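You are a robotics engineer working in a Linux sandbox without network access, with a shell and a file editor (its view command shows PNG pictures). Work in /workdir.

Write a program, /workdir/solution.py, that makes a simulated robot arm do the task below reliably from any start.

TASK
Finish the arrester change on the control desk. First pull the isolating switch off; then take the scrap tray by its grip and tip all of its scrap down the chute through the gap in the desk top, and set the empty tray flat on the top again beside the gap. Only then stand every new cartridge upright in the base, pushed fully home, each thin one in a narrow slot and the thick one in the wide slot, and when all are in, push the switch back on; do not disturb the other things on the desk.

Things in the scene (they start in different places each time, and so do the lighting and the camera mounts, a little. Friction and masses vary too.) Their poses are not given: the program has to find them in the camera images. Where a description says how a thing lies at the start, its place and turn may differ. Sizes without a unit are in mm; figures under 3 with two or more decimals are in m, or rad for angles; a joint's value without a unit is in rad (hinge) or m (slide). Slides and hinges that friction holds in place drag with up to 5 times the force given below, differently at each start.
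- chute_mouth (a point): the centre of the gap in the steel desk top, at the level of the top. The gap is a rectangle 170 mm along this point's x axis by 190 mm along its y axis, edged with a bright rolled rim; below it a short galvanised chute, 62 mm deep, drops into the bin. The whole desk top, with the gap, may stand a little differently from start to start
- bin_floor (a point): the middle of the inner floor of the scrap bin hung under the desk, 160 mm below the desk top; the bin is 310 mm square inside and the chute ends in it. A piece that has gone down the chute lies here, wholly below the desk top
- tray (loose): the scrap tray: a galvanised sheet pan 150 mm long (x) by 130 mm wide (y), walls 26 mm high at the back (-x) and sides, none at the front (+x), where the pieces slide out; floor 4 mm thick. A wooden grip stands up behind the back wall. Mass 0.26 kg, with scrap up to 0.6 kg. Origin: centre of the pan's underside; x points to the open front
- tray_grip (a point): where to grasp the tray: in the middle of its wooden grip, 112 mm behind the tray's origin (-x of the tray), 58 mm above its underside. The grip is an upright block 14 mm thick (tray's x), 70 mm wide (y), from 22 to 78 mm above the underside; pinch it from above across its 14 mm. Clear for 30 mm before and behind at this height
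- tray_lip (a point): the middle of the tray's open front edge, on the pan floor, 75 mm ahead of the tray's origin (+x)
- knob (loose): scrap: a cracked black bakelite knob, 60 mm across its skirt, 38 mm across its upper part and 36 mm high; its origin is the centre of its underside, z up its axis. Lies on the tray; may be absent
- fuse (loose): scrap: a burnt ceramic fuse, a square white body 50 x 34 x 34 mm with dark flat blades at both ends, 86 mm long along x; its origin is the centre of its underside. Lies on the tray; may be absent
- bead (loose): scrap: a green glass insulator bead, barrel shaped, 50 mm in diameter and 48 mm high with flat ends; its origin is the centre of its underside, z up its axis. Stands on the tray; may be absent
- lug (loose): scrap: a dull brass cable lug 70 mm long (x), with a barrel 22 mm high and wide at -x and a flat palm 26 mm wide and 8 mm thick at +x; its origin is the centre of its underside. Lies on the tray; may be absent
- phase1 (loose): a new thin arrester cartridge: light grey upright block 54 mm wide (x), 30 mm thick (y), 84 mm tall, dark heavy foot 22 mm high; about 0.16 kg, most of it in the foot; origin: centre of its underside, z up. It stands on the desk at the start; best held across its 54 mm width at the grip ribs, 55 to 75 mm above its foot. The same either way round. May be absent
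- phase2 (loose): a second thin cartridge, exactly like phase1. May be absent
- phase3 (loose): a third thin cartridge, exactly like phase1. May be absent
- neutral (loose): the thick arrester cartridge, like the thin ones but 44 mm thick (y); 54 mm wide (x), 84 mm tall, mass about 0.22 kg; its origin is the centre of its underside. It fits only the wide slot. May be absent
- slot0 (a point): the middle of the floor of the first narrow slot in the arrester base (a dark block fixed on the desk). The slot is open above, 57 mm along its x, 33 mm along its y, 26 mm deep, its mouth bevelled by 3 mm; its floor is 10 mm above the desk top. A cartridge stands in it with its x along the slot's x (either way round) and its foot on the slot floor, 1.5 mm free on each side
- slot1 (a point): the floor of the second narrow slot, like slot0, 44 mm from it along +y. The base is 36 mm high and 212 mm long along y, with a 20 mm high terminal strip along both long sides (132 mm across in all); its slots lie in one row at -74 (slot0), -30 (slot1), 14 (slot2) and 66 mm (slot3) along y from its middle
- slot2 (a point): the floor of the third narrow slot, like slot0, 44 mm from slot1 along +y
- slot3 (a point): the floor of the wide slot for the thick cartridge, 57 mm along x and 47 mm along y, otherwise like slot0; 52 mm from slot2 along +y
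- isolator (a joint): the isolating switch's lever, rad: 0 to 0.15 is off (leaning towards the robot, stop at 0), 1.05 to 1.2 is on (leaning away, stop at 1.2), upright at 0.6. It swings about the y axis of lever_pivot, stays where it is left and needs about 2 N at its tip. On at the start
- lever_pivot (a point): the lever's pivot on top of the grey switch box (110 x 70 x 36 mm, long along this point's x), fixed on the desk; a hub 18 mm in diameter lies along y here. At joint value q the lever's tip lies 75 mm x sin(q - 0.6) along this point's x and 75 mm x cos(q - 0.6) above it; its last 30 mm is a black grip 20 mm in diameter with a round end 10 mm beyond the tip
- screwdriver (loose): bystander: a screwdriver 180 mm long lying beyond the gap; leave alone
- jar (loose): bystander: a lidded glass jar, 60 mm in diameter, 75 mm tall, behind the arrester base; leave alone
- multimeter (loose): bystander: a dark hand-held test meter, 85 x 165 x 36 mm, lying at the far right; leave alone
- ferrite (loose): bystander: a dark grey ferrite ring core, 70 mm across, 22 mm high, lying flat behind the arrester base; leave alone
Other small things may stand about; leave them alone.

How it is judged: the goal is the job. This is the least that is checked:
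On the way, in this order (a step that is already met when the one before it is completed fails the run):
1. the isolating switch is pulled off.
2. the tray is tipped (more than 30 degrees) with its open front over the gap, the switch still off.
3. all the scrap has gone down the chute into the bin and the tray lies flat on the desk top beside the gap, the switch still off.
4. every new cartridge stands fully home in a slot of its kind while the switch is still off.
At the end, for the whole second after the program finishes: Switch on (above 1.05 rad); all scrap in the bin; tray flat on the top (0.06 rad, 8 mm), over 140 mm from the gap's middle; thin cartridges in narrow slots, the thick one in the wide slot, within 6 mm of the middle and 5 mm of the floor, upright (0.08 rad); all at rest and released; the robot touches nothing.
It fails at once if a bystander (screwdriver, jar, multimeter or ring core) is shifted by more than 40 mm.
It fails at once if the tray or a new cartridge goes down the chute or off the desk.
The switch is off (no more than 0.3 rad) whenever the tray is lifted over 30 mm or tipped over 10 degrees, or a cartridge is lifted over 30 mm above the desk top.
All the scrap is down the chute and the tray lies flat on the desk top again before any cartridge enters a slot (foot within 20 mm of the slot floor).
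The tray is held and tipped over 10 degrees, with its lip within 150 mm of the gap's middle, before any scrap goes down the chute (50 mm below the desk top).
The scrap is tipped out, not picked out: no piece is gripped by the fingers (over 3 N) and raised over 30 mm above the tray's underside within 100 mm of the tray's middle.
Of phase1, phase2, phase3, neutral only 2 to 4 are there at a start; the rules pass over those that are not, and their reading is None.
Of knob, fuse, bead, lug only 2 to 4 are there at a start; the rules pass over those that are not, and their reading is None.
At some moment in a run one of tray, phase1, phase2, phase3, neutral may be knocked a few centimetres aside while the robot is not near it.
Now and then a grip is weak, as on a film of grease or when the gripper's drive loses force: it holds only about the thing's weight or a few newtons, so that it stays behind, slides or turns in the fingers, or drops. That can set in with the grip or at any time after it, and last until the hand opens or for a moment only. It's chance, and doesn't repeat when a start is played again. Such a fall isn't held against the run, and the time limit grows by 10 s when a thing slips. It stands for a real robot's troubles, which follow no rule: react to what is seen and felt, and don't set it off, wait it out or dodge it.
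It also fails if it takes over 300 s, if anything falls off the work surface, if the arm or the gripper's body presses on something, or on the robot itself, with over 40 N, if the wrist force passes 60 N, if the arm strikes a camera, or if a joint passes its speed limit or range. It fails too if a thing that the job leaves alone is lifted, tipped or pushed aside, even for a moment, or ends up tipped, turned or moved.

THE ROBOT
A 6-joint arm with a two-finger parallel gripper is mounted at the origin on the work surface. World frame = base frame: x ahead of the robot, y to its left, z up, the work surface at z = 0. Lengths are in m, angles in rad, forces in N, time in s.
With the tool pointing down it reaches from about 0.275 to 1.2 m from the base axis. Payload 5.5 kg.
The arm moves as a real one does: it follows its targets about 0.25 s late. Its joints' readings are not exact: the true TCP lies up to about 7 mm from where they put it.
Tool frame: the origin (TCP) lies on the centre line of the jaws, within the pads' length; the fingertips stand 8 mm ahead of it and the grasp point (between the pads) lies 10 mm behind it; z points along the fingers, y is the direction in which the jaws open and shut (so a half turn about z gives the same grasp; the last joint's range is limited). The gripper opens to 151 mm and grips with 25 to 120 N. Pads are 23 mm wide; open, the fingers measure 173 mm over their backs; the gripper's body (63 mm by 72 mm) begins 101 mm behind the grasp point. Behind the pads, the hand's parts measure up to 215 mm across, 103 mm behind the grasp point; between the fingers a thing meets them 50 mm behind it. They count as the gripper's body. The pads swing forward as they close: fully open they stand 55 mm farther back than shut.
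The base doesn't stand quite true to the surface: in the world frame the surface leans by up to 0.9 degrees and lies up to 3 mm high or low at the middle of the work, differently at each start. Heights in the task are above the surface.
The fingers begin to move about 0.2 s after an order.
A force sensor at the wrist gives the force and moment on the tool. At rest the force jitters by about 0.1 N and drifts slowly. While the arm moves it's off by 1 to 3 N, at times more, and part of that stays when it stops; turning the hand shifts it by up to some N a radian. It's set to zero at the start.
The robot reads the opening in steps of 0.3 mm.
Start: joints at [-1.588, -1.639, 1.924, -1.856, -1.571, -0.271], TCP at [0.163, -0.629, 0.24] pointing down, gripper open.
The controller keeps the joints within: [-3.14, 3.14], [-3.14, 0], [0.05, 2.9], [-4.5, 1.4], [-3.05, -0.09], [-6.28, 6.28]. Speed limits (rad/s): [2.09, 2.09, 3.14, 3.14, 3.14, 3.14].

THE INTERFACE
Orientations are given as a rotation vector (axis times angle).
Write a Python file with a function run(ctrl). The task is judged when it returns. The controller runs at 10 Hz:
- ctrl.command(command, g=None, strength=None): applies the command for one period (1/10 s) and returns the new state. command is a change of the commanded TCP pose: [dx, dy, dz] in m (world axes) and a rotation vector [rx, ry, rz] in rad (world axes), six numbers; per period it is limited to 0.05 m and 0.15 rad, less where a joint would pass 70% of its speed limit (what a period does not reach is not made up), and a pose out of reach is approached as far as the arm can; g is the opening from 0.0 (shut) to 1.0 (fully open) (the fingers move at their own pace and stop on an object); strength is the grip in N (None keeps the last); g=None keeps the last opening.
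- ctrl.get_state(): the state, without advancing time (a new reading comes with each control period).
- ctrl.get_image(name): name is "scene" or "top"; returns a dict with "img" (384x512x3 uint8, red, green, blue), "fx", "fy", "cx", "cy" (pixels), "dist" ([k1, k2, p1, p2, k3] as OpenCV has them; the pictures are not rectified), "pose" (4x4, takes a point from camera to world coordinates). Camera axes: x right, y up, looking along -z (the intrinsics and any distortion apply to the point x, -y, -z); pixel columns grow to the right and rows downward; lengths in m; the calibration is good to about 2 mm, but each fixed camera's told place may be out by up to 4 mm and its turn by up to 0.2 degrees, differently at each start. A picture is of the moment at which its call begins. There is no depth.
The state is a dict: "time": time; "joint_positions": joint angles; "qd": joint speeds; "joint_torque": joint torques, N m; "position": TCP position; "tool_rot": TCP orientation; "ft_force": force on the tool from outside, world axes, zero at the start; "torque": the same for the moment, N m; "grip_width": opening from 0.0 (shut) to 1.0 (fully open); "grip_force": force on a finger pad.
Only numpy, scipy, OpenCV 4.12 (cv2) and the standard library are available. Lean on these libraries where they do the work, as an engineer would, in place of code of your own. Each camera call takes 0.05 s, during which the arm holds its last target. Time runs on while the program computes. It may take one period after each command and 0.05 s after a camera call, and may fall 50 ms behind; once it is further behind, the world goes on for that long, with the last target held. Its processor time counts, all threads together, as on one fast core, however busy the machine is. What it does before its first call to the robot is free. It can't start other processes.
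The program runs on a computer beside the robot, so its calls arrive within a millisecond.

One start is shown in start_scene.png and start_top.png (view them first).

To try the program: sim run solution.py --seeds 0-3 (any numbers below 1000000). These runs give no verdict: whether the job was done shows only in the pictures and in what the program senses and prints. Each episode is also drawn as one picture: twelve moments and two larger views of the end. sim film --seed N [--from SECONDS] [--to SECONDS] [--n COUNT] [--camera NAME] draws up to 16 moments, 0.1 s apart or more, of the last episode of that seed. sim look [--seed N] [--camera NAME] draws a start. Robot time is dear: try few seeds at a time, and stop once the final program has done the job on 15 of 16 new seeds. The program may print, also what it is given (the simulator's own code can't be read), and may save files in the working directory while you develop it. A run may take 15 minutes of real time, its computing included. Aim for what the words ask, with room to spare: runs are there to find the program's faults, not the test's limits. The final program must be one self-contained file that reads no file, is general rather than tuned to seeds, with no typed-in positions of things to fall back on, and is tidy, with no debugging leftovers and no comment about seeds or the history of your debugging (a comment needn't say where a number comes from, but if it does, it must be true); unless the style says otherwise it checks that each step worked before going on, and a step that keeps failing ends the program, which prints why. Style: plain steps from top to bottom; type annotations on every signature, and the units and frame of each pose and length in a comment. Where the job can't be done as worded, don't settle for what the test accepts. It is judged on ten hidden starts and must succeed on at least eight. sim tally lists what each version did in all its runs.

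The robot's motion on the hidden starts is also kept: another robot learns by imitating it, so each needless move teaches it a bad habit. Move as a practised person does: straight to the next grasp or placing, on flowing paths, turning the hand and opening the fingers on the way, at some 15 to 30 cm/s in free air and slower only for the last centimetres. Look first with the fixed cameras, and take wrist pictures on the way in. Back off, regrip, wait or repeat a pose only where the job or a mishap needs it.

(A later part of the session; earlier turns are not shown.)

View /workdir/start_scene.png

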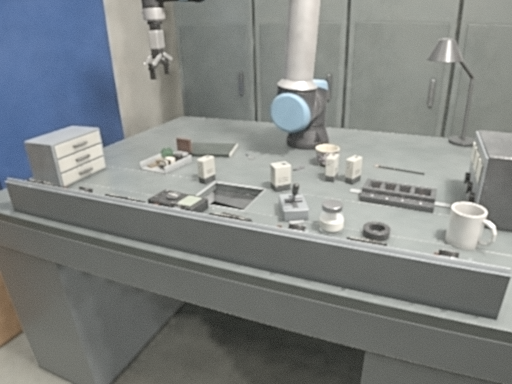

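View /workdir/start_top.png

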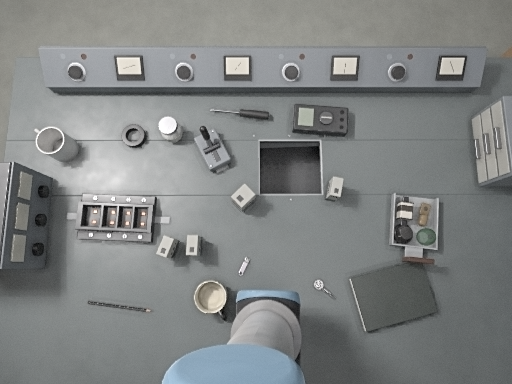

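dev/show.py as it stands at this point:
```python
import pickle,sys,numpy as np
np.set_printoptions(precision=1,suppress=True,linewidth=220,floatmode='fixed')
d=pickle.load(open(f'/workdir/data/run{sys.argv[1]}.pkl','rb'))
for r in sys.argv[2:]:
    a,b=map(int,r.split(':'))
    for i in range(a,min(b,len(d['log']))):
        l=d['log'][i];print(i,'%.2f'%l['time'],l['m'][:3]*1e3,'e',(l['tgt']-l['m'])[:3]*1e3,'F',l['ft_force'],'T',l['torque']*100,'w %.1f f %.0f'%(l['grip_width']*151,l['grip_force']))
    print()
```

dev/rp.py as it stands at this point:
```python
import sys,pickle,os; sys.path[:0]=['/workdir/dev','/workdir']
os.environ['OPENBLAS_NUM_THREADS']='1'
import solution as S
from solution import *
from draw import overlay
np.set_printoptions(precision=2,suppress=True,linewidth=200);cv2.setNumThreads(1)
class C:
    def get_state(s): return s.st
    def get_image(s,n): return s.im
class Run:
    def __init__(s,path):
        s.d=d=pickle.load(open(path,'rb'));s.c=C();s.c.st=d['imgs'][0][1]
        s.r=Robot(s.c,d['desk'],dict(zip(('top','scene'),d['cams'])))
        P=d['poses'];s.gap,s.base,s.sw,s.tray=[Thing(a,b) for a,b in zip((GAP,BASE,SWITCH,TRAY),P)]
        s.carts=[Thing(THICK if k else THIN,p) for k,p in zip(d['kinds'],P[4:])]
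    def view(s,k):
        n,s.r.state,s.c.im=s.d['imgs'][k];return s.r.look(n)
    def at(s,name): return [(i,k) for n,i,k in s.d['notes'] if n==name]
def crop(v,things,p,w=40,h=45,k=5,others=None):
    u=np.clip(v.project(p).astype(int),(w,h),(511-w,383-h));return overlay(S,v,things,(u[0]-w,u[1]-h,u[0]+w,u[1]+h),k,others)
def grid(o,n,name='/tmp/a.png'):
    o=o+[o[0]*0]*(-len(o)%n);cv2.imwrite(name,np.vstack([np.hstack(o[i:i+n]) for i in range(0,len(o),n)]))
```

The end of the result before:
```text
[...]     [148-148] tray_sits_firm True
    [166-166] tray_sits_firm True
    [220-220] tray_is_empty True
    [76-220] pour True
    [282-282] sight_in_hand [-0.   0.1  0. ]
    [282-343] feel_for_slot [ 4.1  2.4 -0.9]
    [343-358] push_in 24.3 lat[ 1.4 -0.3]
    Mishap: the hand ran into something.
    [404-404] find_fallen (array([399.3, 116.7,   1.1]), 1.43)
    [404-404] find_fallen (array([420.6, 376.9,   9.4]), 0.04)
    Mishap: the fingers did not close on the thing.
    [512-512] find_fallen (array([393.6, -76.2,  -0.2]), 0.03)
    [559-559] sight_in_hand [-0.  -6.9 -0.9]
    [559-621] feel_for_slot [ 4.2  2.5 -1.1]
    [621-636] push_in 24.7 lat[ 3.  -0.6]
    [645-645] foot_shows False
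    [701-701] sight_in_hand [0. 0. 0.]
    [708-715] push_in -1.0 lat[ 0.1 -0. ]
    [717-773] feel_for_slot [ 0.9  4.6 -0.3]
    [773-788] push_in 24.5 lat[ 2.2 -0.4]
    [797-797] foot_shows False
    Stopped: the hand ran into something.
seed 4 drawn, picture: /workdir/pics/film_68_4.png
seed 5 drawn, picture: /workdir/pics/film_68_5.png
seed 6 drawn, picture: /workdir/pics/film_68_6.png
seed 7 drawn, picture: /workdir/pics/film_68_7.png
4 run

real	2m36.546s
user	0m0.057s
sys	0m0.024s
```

```bash
cd /workdir && python3 dev/show.py 4 575:640 | cut -c1-125; python3 dev/show.py 6 655:700 | cut -c1-125; python3 dev/show.py 7 350:375| cut -c1-125
```

View /workdir/pics/film_68_6.png

```text
575 60.02 [600.9 117.2 137.9] e [  7.5  -6.1 -22.2] F [ 1.3 -0.7  0.2] T [20.1 73.4  0.2] w 0.0 f 0
576 60.12 [604.8 114.1 128.8] e [  4.5  -3.3 -21.1] F [ 1.0  0.1 -0.6] T [23.6 79.7 -0.0] w 0.0 f 0
577 60.22 [607.0 112.4 119.9] e [  3.3  -1.9 -18.3] F [0.2 0.6 0.4] T [25.0 83.5  0.6] w 0.0 f 0
578 60.32 [608.6 111.5 112.0] e [  3.8  -1.5 -13.7] F [0.7 0.3 0.5] T [27.5 85.4  0.8] w 0.0 f 0
579 60.42 [610.1 110.8 105.8] e [ 5.0 -1.6 -9.7] F [1.0 0.6 0.0] T [27.8 86.9  0.8] w 0.0 f 0
580 60.52 [612.1 110.2 101.4] e [ 6.4 -1.8 -5.9] F [0.1 0.3 0.7] T [27.7 88.0  0.5] w 0.0 f 0
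581 60.62 [614.7 109.4  98.7] e [ 7.9 -2.2 -2.3] F [-0.0  0.6 -0.3] T [28.4 86.7  1.8] w 0.0 f 0
582 60.72 [617.8 108.6  97.3] e [ 8.7 -2.3  0.7] F [0.2 0.8 0.0] T [28.6 87.1  0.3] w 0.0 f 0
583 60.82 [621.3 107.6  97.4] e [ 8.9 -2.4  2.8] F [ 0.7  0.7 -0.3] T [28.1 85.6 -0.2] w 0.0 f 0
584 60.92 [624.9 106.6  98.3] e [ 8.9 -2.4  4.2] F [ 1.2 -0.4 -0.5] T [27.0 85.9  0.6] w 0.0 f 0
585 61.02 [628.7 105.6 100.0] e [ 9.6 -2.6  4.6] F [ 0.4  0.1 -0.4] T [28.1 86.1  0.2] w 0.0 f 0
586 61.12 [632.7 104.5 101.8] e [11.0 -3.0  4.6] F [ 0.1  0.4 -0.4] T [28.6 86.3  0.1] w 0.0 f 0
587 61.22 [636.6 103.5 103.2] e [13.4 -3.6  4.8] F [-17.2   4.8   9.3] T [155.0 637.0  -5.8] w 0.0 f 7
588 61.32 [641.4 102.3 104.8] e [15.6 -4.3  4.0] F [-15.3   4.7   9.2] T [144.9 574.1  -3.2] w 0.0 f 7
589 61.42 [647.5 100.7 106.4] e [16.6 -4.7  2.5] F [-13.3   3.4   7.6] T [135.9 493.6   1.2] w 0.0 f 6
590 61.52 [654.1  98.9 107.5] e [17.0 -4.8  1.0] F [-10.4   2.5   6.8] T [128.8 441.7   2.7] w 0.0 f 5
591 61.62 [660.9  97.1 107.9] e [16.1 -4.6 -0.4] F [-10.7   3.2   9.1] T [128.6 446.6   2.7] w 0.0 f 5
592 61.72 [667.6  95.3 107.9] e [14.1 -4.0 -1.3] F [-9.8  3.2 10.5] T [120.9 414.7   2.3] w 0.0 f 5
593 61.82 [673.6  93.7 107.7] e [11.4 -3.3 -1.9] F [-9.3  3.3 11.2] T [108.5 369.5   3.4] w 0.0 f 6
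594 61.92 [678.7  92.3 107.2] e [ 8.4 -2.5 -2.2] F [-9.0  3.6 13.0] T [ 99.3 321.7   4.4] w 0.0 f 6
595 62.02 [682.5  91.3 106.4] e [ 6.8 -2.1 -2.2] F [-10.3   3.7  13.2] T [106.7 304.5   6.7] w 0.0 f 6
596 62.12 [686.0  90.4 106.2] e [ 5.2 -1.7 -2.7] F [-7.8  3.2 15.1] T [ 76.9 244.2   3.3] w 0.0 f 6
597 62.22 [688.5  89.7 105.5] e [ 4.5 -1.5 -2.7] F [-7.6  2.0 15.4] T [ 73.8 223.5   4.1] w -0.0 f 6
598 62.32 [690.9  89.1 104.9] e [ 3.8 -1.3 -2.6] F [-7.1  2.3 15.6] T [ 67.9 194.0   3.4] w -0.0 f 6
599 62.42 [692.9  88.6 104.4] e [ 3.2 -1.2 -2.6] F [-6.6  2.4 15.9] T [ 62.0 167.7   4.0] w -0.0 f 6
600 62.52 [694.8  88.0 103.9] e [ 2.8 -1.1 -2.6] F [-5.8  2.2 16.3] T [ 56.1 142.8   4.2] w -0.0 f 6
601 62.62 [696.5  87.6 103.5] e [ 2.6 -1.0 -2.6] F [-5.3  2.5 16.7] T [ 52.1 117.9   4.9] w -0.0 f 6
602 62.72 [698.1  87.2 103.1] e [ 2.5 -1.0 -2.7] F [-5.0  2.3 16.7] T [48.5 99.7  5.3] w -0.0 f 6
603 62.82 [699.7  86.7 102.6] e [ 2.4 -1.0 -2.7] F [-4.6  2.4 17.1] T [47.6 83.9  6.9] w -0.0 f 6
604 62.92 [701.2  86.4 102.2] e [ 2.3 -1.0 -2.7] F [-4.2  1.8 16.4] T [47.5 74.5  7.4] w -0.0 f 6
605 63.02 [702.7  85.9 101.7] e [ 2.3 -0.9 -2.7] F [-4.3  1.7 16.2] T [50.6 67.6  9.3] w -0.0 f 6
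606 63.12 [704.1  85.6 101.2] e [ 2.3 -1.0 -2.7] F [-3.6  2.1 15.8] T [54.6 66.6 10.7] w -0.0 f 6
607 63.22 [705.5  85.2 100.7] e [ 2.4 -1.0 -2.6] F [-3.4  2.7 15.0] T [60.7 67.6 12.7] w -0.0 f 6
608 63.32 [707.0  84.8 100.1] e [ 2.4 -1.0 -2.6] F [-3.8  2.1 14.0] T [66.8 75.2 12.9] w -0.0 f 6
609 63.42 [708.2  84.5  99.6] e [ 2.7 -1.1 -2.5] F [-21.3   5.5  31.1] T [130.0 542.0  -4.0] w 0.0 f 18
610 63.52 [709.0  84.4  99.4] e [-2.5  0.6  2.5] F [-35.9   7.5  44.8] T [167.1 966.3 -27.3] w 0.0 f 28

655 68.29 [616.8 105.5 103.3] e [ 3.3 -1.0 -1.9] F [-3.0  0.0  8.7] T [ 13.9 112.1  -6.6] w -0.0 f 3
656 68.39 [618.4 105.1 102.8] e [ 3.1 -0.9 -1.9] F [-3.2  0.5  9.6] T [  4.7 100.3  -7.6] w -0.0 f 3
657 68.49 [620.0 104.6 102.3] e [ 3.0 -0.9 -1.9] F [-3.0  0.5  8.7] T [-2.2 89.8 -8.7] w -0.0 f 3
658 68.59 [621.5 104.2 101.9] e [ 2.9 -0.9 -1.9] F [-2.9  0.1  8.4] T [-6.9 84.3 -9.9] w 0.0 f 3
659 68.69 [623.0 103.7 101.4] e [ 2.9 -0.8 -1.9] F [-2.9  0.1  8.3] T [ -9.4  83.9 -10.2] w 0.0 f 3
660 68.79 [624.5 103.3 100.9] e [ 2.9 -0.9 -1.9] F [-3.4 -0.0  8.9] T [ -8.3  87.5 -10.1] w 0.0 f 3
661 68.89 [625.9 103.0 100.3] e [ 3.0 -0.9 -1.8] F [-2.7  0.1  7.9] T [ -8.5  92.3 -10.9] w 0.0 f 3
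662 68.99 [627.3 102.5  99.8] e [ 3.0 -0.9 -1.8] F [-3.1  0.2  6.9] T [ -5.3 102.6 -11.4] w -0.0 f 3
663 69.09 [628.6 102.2  99.3] e [ 3.2 -1.0 -1.7] F [-18.7   2.5  22.8] T [ 44.4 522.6 -31.3] w 0.0 f 14
664 69.19 [629.4 102.1  99.0] e [-2.6  0.7  2.6] F [-34.4   4.8  37.5] T [ 84.0 959.9 -56.2] w 0.0 f 25

350 37.17 [429.4 378.1  72.6] e [-0.0  0.1 -6.3] F [ 1.5 -0.8 -1.8] T [ -8.6 -45.6  -2.8] w 52.8 f 64
351 37.27 [429.4 378.2  70.0] e [-0.0  0.1 -5.6] F [ 1.1 -0.7 -1.9] T [-10.1 -52.0  -3.3] w 52.8 f 64
352 37.37 [429.4 378.2  67.6] e [-0.1  0.1 -4.7] F [ 2.0 -0.1 -1.6] T [-12.0 -58.7  -3.6] w 52.8 f 64
353 37.47 [429.4 378.2  65.5] e [-0.1  0.1 -3.6] F [ 0.9 -0.2 -1.8] T [-12.3 -63.7  -2.6] w 52.8 f 64
354 37.57 [429.4 378.2  63.9] e [-0.1  0.1 -3.0] F [ 1.1 -0.2 -2.2] T [-11.9 -65.2  -3.5] w 52.8 f 64
355 37.67 [429.5 378.2  62.5] e [-0.1  0.1 -2.7] F [ 1.6 -0.5 -1.8] T [-13.3 -67.4  -3.4] w 52.8 f 64
356 37.77 [429.5 378.2  61.4] e [-0.1  0.1 -2.5] F [ 1.1 -0.3  1.1] T [-31.0 -45.8  -3.5] w 52.8 f 64
357 37.87 [430.0 378.4  61.1] e [-0.7 -0.2 -3.2] F [-10.0  -8.6  31.1] T [-290.5  402.0   -9.2] w 52.8 f 67
358 37.97 [430.5 378.4  61.0] e [-0.5  0.0  0.1] F [-14.9 -14.5  45.0] T [-502.1  623.7  -18.5] w 52.8 f 68
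359 38.07 [430.6 378.4  61.1] e [-0.1  0.0 -0.1] F [ -9.4 -10.3  29.1] T [-359.3  411.4  -19.3] w 52.8 f 67
360 38.17 [430.1 378.4  60.5] e [0.5 0.0 0.6] F [-0.1  0.1 -0.2] T [-0.1  2.0 -0.7] w 67.3 f 0
361 38.27 [430.2 378.4  60.7] e [0.3 0.0 3.4] F [ 0.2  0.3 -0.1] T [-0.1 -1.3 -0.3] w 76.8 f 0
362 38.37 [430.3 378.3  61.9] e [0.2 0.1 8.4] F [ 0.2  0.1 -0.3] T [-0.9  0.2 -0.1] w 76.8 f 0
363 38.47 [430.4 378.3  65.1] e [ 0.1  0.1 14.7] F [-0.0 -0.2 -0.5] T [-1.6 -0.2  0.4] w 76.8 f 0
364 38.57 [430.4 378.3  70.7] e [ 0.1  0.1 21.6] F [ 0.6 -0.3 -1.4] T [-0.3 -0.3  0.3] w 76.8 f 0
365 38.67 [430.5 378.4  79.1] e [-0.0  0.0 29.4] F [ 1.3 -0.1 -0.0] T [-0.9 -0.8 -0.4] w 76.8 f 0
366 38.77 [430.6 378.4  90.7] e [-0.1 -0.0 37.6] F [ 1.3 -0.1 -0.3] T [-1.4 -1.3  0.6] w 76.8 f 0
367 38.87 [430.8 378.5 105.6] e [-0.3 -0.1 46.3] F [-0.2 -0.4 -0.7] T [-0.8  0.3  0.4] w 76.8 f 0
368 38.97 [431.0 378.6 124.1] e [-0.6 -0.2 55.0] F [-0.8 -0.3 -1.9] T [-1.3 -0.5 -0.4] w 76.8 f 0
369 39.07 [431.3 378.8 145.9] e [-0.9 -0.4 53.7] F [ 1.4 -0.1  0.1] T [-0.3 -1.7 -0.0] w 76.8 f 0
370 39.17 [431.6 378.9 168.2] e [-1.2 -0.5 45.0] F [0.7 1.4 1.9] T [-0.2 -2.2  0.0] w 76.8 f 0
371 39.27 [431.6 378.9 187.6] e [-1.1 -0.5 32.4] F [-0.3  0.0  0.6] T [ 0.0 -2.2  0.1] w 76.8 f 0
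372 39.37 [431.5 378.6 202.3] e [ 2.8 -5.7 17.7] F [-1.0  0.9  2.4] T [ 4.9  3.5 -0.6] w 76.8 f 0
373 39.47 [432.6 376.5 211.1] e [  9.5 -14.7   8.9] F [-1.2  0.5  0.9] T [10.3  8.1 -0.0] w 76.8 f 0
374 39.57 [436.2 371.1 215.7] e [ 17.5 -25.8   4.3] F [-1.1  0.8 -0.2] T [14.6 10.6 -0.1] w 76.8 f 0
```

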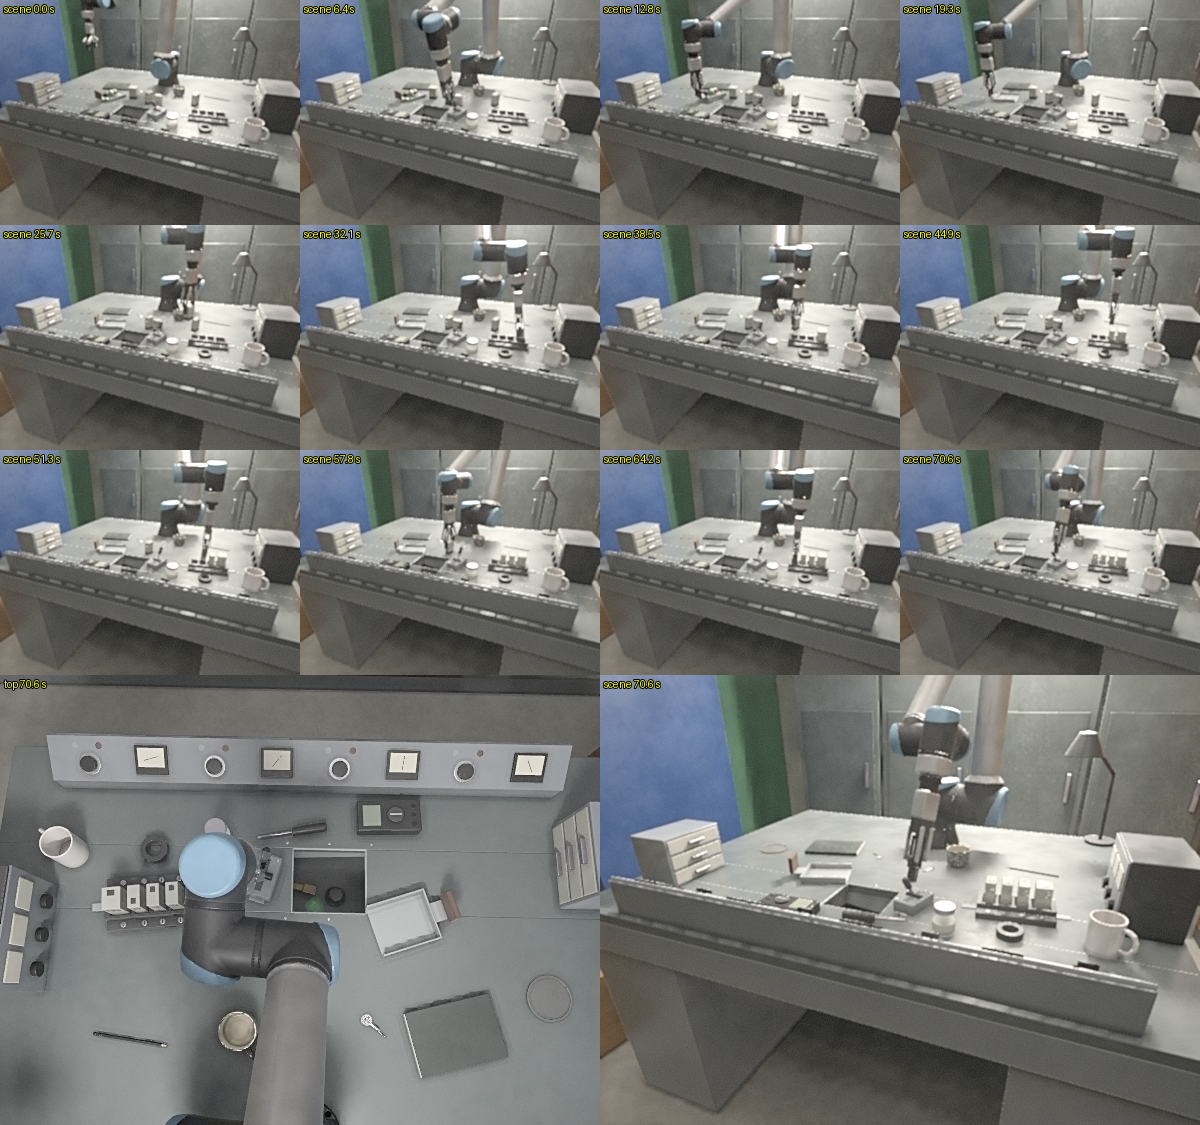

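```bash
cd /workdir && mkdir -p data/b2 && cp data/run[1-7].pkl data/b2/ && cat > dev/t13.py <<'E'
from rp import *
for s in map(int,sys.argv[1:]):
    R=Run(f'data/run{s}.pkl');L=R.d['log'];out=[]
    st=[i for i,k in R.at('push_lever')]
    for j,i in enumerate(st):
        sg=-1 if j==0 else 1
        seg=L[i:i+90] if j else L[i:R.at('pour')[0][0]]
        on=R.sw.pose[:3,0]*sg
        F=np.array([l['ft_force'] for l in seg]);P=np.array([(l['m'][:3]-R.sw.pose[:3,3])@on for l in seg if 'm' in l])
        k=P[20:].argmax()+20
        out.append((round(P[k]*1e3,1),round(seg[k]['m'][2]*1e3,1),round(np.linalg.norm(F[k-3:k+3],axis=1).max()),round(np.linalg.norm(F[:k-3],axis=1).max())))
    print(s,[tuple(map(float,o)) for o in out])
E
python3 dev/t13.py 1 2 3 4 5 6 7; python3 dev/show.py 4 458:478 | cut -c1-120; python3 dev/show.py 7 705:718 | cut -c1-120
cat > dev/t14.py <<'E'
from rp import *
R=Run('data/run7.pkl');print([(n,i,k) for n,i,k in R.d['notes'] if not n.endswith('_io')]);print([c.pose[:3,3] for c in R.carts])
o=[]
for i,k in R.at('sight_in_hand'):
    v=R.view(k);o.append(crop(v,[],R.r.hand[:3,3]-0.03*Z,w=51,h=38))
k=R.at('find_fallen')[0][1]
a=np.hstack([cv2.resize(R.view(j).shot['img'][:,:,::-1],None,fx=1.5,fy=1.5,interpolation=2) for j in (k-2,k-1)])
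b=np.hstack(o);cv2.imwrite('/tmp/a.png',np.vstack([a[:,:b.shape[1]],b]))
E
python3 dev/t14.py
```

View /tmp/a.png

```text
1 [(363.4, 201.4, 3.0, 3.0)]
2 [(195.0, 202.3, 2.0, 2.0)]
3 [(285.1, 204.2, 2.0, 3.0)]
4 [(121.6, 196.6, 3.0, 2.0), (20.0, 99.4, 58.0, 20.0)]
5 [(268.2, 206.9, 3.0, 3.0), (16.4, 99.6, 55.0, 11.0)]
6 [(74.3, 195.5, 3.0, 3.0), (18.0, 99.0, 51.0, 11.0)]
7 [(203.8, 205.3, 2.0, 3.0), (19.5, 98.5, 59.0, 12.0)]
458 48.22 [425.2 252.7 141.6] e [-0.5  1.1 -8.5] F [ 0.5  0.5 -1.2] T [ 6.9 -5.9  0.1] w 52.8 f 63
459 48.32 [424.9 253.2 137.9] e [-0.4  1.2 -9.4] F [ 0.7 -0.1 -1.7] T [ 5.8 -7.7  1.0] w 52.8 f 63
460 48.42 [424.7 253.8 133.9] e [ -0.4   1.8 -12.3] F [ 1.9  0.7 -0.5] T [ 4.0 -9.0  1.5] w 52.8 f 63
461 48.52 [424.6 254.5 128.8] e [ -0.5   2.5 -16.4] F [ 1.7  0.2 -1.3] T [ 4.6 -8.4  1.4] w 52.8 f 63
462 48.62 [424.5 255.4 122.4] e [ -0.5   2.5 -17.4] F [ 0.3  1.0 -1.4] T [ 4.9 -9.1  0.9] w 52.8 f 63
463 48.72 [424.3 256.5 115.2] e [ -0.4   2.2 -16.1] F [ 0.6  0.2 -2.6] T [ 6.2 -7.8  1.7] w 52.8 f 63
464 48.82 [424.1 257.4 108.3] e [ -0.2   1.6 -13.5] F [ 0.9  0.5 -1.3] T [ 6.1 -7.7  0.5] w 52.8 f 63
465 48.92 [423.9 258.1 102.4] e [-0.1  0.9 -9.8] F [ 1.4  0.8 -1.5] T [ 6.9 -8.0  0.8] w 52.8 f 63
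466 49.02 [423.8 258.5  97.9] e [ 0.0  0.5 -7.2] F [ 0.5 -0.2 -1.6] T [ 5.0 -8.0  0.8] w 52.8 f 63
467 49.12 [423.7 258.7  94.5] e [ 0.1  0.3 -5.3] F [ 0.7  0.9 -1.7] T [ 6.1 -6.7  0.5] w 52.8 f 63
468 49.22 [423.7 258.9  92.1] e [ 0.1  0.1 -3.8] F [ 1.0  0.6 -1.5] T [ 6.3 -8.5  0.8] w 52.8 f 63
469 49.32 [423.7 258.9  90.3] e [ 0.1  0.1 -3.0] F [ 0.7  0.4 -1.2] T [ 6.1 -7.8  1.1] w 52.8 f 63
470 49.42 [423.7 258.9  88.9] e [ 0.1  0.1 -2.6] F [ 1.0  0.5 -0.4] T [ 5.0 -9.0  1.2] w 52.8 f 63
471 49.52 [423.7 259.0  87.7] e [ 0.1  0.0 -2.4] F [ 1.7  0.3 -1.3] T [ 5.6 -9.7  1.8] w 52.8 f 63
472 49.62 [423.7 259.0  86.6] e [ 0.1  0.0 -2.3] F [ 1.6  0.4 -1.5] T [ 5.4 -9.5  1.2] w 52.8 f 63
473 49.72 [424.1 259.1  86.0] e [-0.3 -0.1 -2.7] F [-1.2  0.1 12.4] T [-21.7 140.5  -0.3] w 52.8 f 64
474 49.82 [424.4 259.1  85.3] e [-0.3 -0.1  1.8] F [ 6.5  2.0 -2.9] T [  71.1 -260.7    2.6] w 52.8 f 63
475 49.92 [424.4 259.1  85.6] e [-0.4 -0.0  3.7] F [ 5.3  1.2 -2.5] T [  40.9 -211.6    2.9] w 52.8 f 63
476 50.02 [424.1 259.0  86.8] e [ 0.0 -0.2  5.0] F [ 0.5  0.4 -1.3] T [ 6.9 -3.3  0.7] w 52.8 f 64
477 50.12 [423.8 258.9  88.6] e [ 0.3 -0.6  6.1] F [ 0.4  0.2 -1.8] T [ 7.9 -4.9  0.7] w 52.8 f 64

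705 83.77 [402.3 240.8 122.2] e [ -0.1   0.1 -17.5] F [ 0.8 -0.7 -1.9] T [-0.4 -3.0 -0.7] w 52.8 f 63
706 83.87 [402.2 240.9 115.0] e [ -0.0   0.0 -16.2] F [-0.9 -1.2 -1.4] T [-0.7 -2.1 -1.3] w 52.8 f 63
707 83.97 [402.2 240.9 108.0] e [  0.0   0.0 -13.6] F [-1.2 -0.2 -0.7] T [-1.0 -2.2 -1.3] w 52.8 f 63
708 84.07 [402.1 240.9 102.0] e [ 0.1  0.0 -9.8] F [-0.3 -0.4 -1.2] T [-1.0 -2.8  0.1] w 52.8 f 63
709 84.17 [402.1 240.9  97.5] e [ 0.1  0.0 -7.1] F [-0.1 -0.6 -1.6] T [-1.0 -3.1 -0.7] w 52.8 f 63
710 84.27 [402.1 240.9  94.3] e [ 0.1  0.0 -5.3] F [-0.1  0.2 -1.6] T [-0.2 -1.8 -0.7] w 52.8 f 63
711 84.37 [402.1 240.9  91.8] e [ 0.2  0.0 -3.8] F [-0.6 -0.3 -1.8] T [ 0.2 -3.0 -0.7] w 52.8 f 63
712 84.47 [402.1 240.9  90.0] e [ 0.2  0.0 -3.0] F [ 0.4 -0.2 -1.5] T [-0.8 -3.3 -0.8] w 52.8 f 63
713 84.57 [402.1 240.9  88.6] e [ 0.1  0.0 -2.6] F [ 0.0 -0.1 -2.0] T [ 0.0 -1.2  0.1] w 52.8 f 63
714 84.67 [402.1 240.9  87.4] e [ 0.1  0.0 -2.5] F [-2.2  0.5  7.8] T [ 7.4 73.5 -2.4] w 52.8 f 64
715 84.77 [402.9 241.1  87.3] e [-0.8 -0.2  1.0] F [-3.4  0.4 14.4] T [-15.5 115.7  -4.8] w 52.8 f 64
716 84.87 [402.8 240.9  87.5] e [-0.7 -0.0  2.6] F [ 1.0 -0.7  1.9] T [-20.7 -46.5   0.2] w 52.8 f 64
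717 84.97 [402.1 240.9  88.0] e [-0.0 -0.2  4.1] F [-0.5 -0.2 -2.1] T [2.1 2.2 0.3] w 52.8 f 63

[('push_lever', 0, 2), ('pour', 76, 2), ('approach', 76, 2), ('plan_pour', 120, 5), ('tray_sits_firm', 148, 5), ('tray_sits_firm', 166, 6), ('set_tray_down', 189, 7), ('tray_is_empty', 220, 8), ('pick_up', 220, 8), ('approach', 220, 8), ('carry_route', 248, 10), ('sight_in_hand', 282, 10), ('feel_for_slot', 282, 11), ('push_in', 343, 11), ('take_stock', 359, 11), ('uncover', 372, 11), ('find_fallen', 404, 13), ('find_fallen', 404, 13), ('pick_up', 404, 13), ('approach', 404, 13), ('take_stock', 488, 15), ('uncover', 504, 15), ('find_fallen', 512, 17), ('pick_up', 512, 17), ('approach', 512, 17), ('carry_route', 538, 19), ('sight_in_hand', 559, 19), ('feel_for_slot', 559, 20), ('push_in', 621, 20), ('foot_shows', 645, 22), ('pick_up', 645, 22), ('approach', 645, 22), ('carry_route', 678, 24), ('sight_in_hand', 701, 24), ('push_in', 708, 25), ('feel_for_slot', 717, 25), ('push_in', 773, 25), ('foot_shows', 797, 27), ('push_lever', 797, 27)]
[array([ 0.44, -0.05,  0.  ]), array([0.41, 0.12, 0.  ]), array([ 0.53, -0.2 ,  0.  ])]
```

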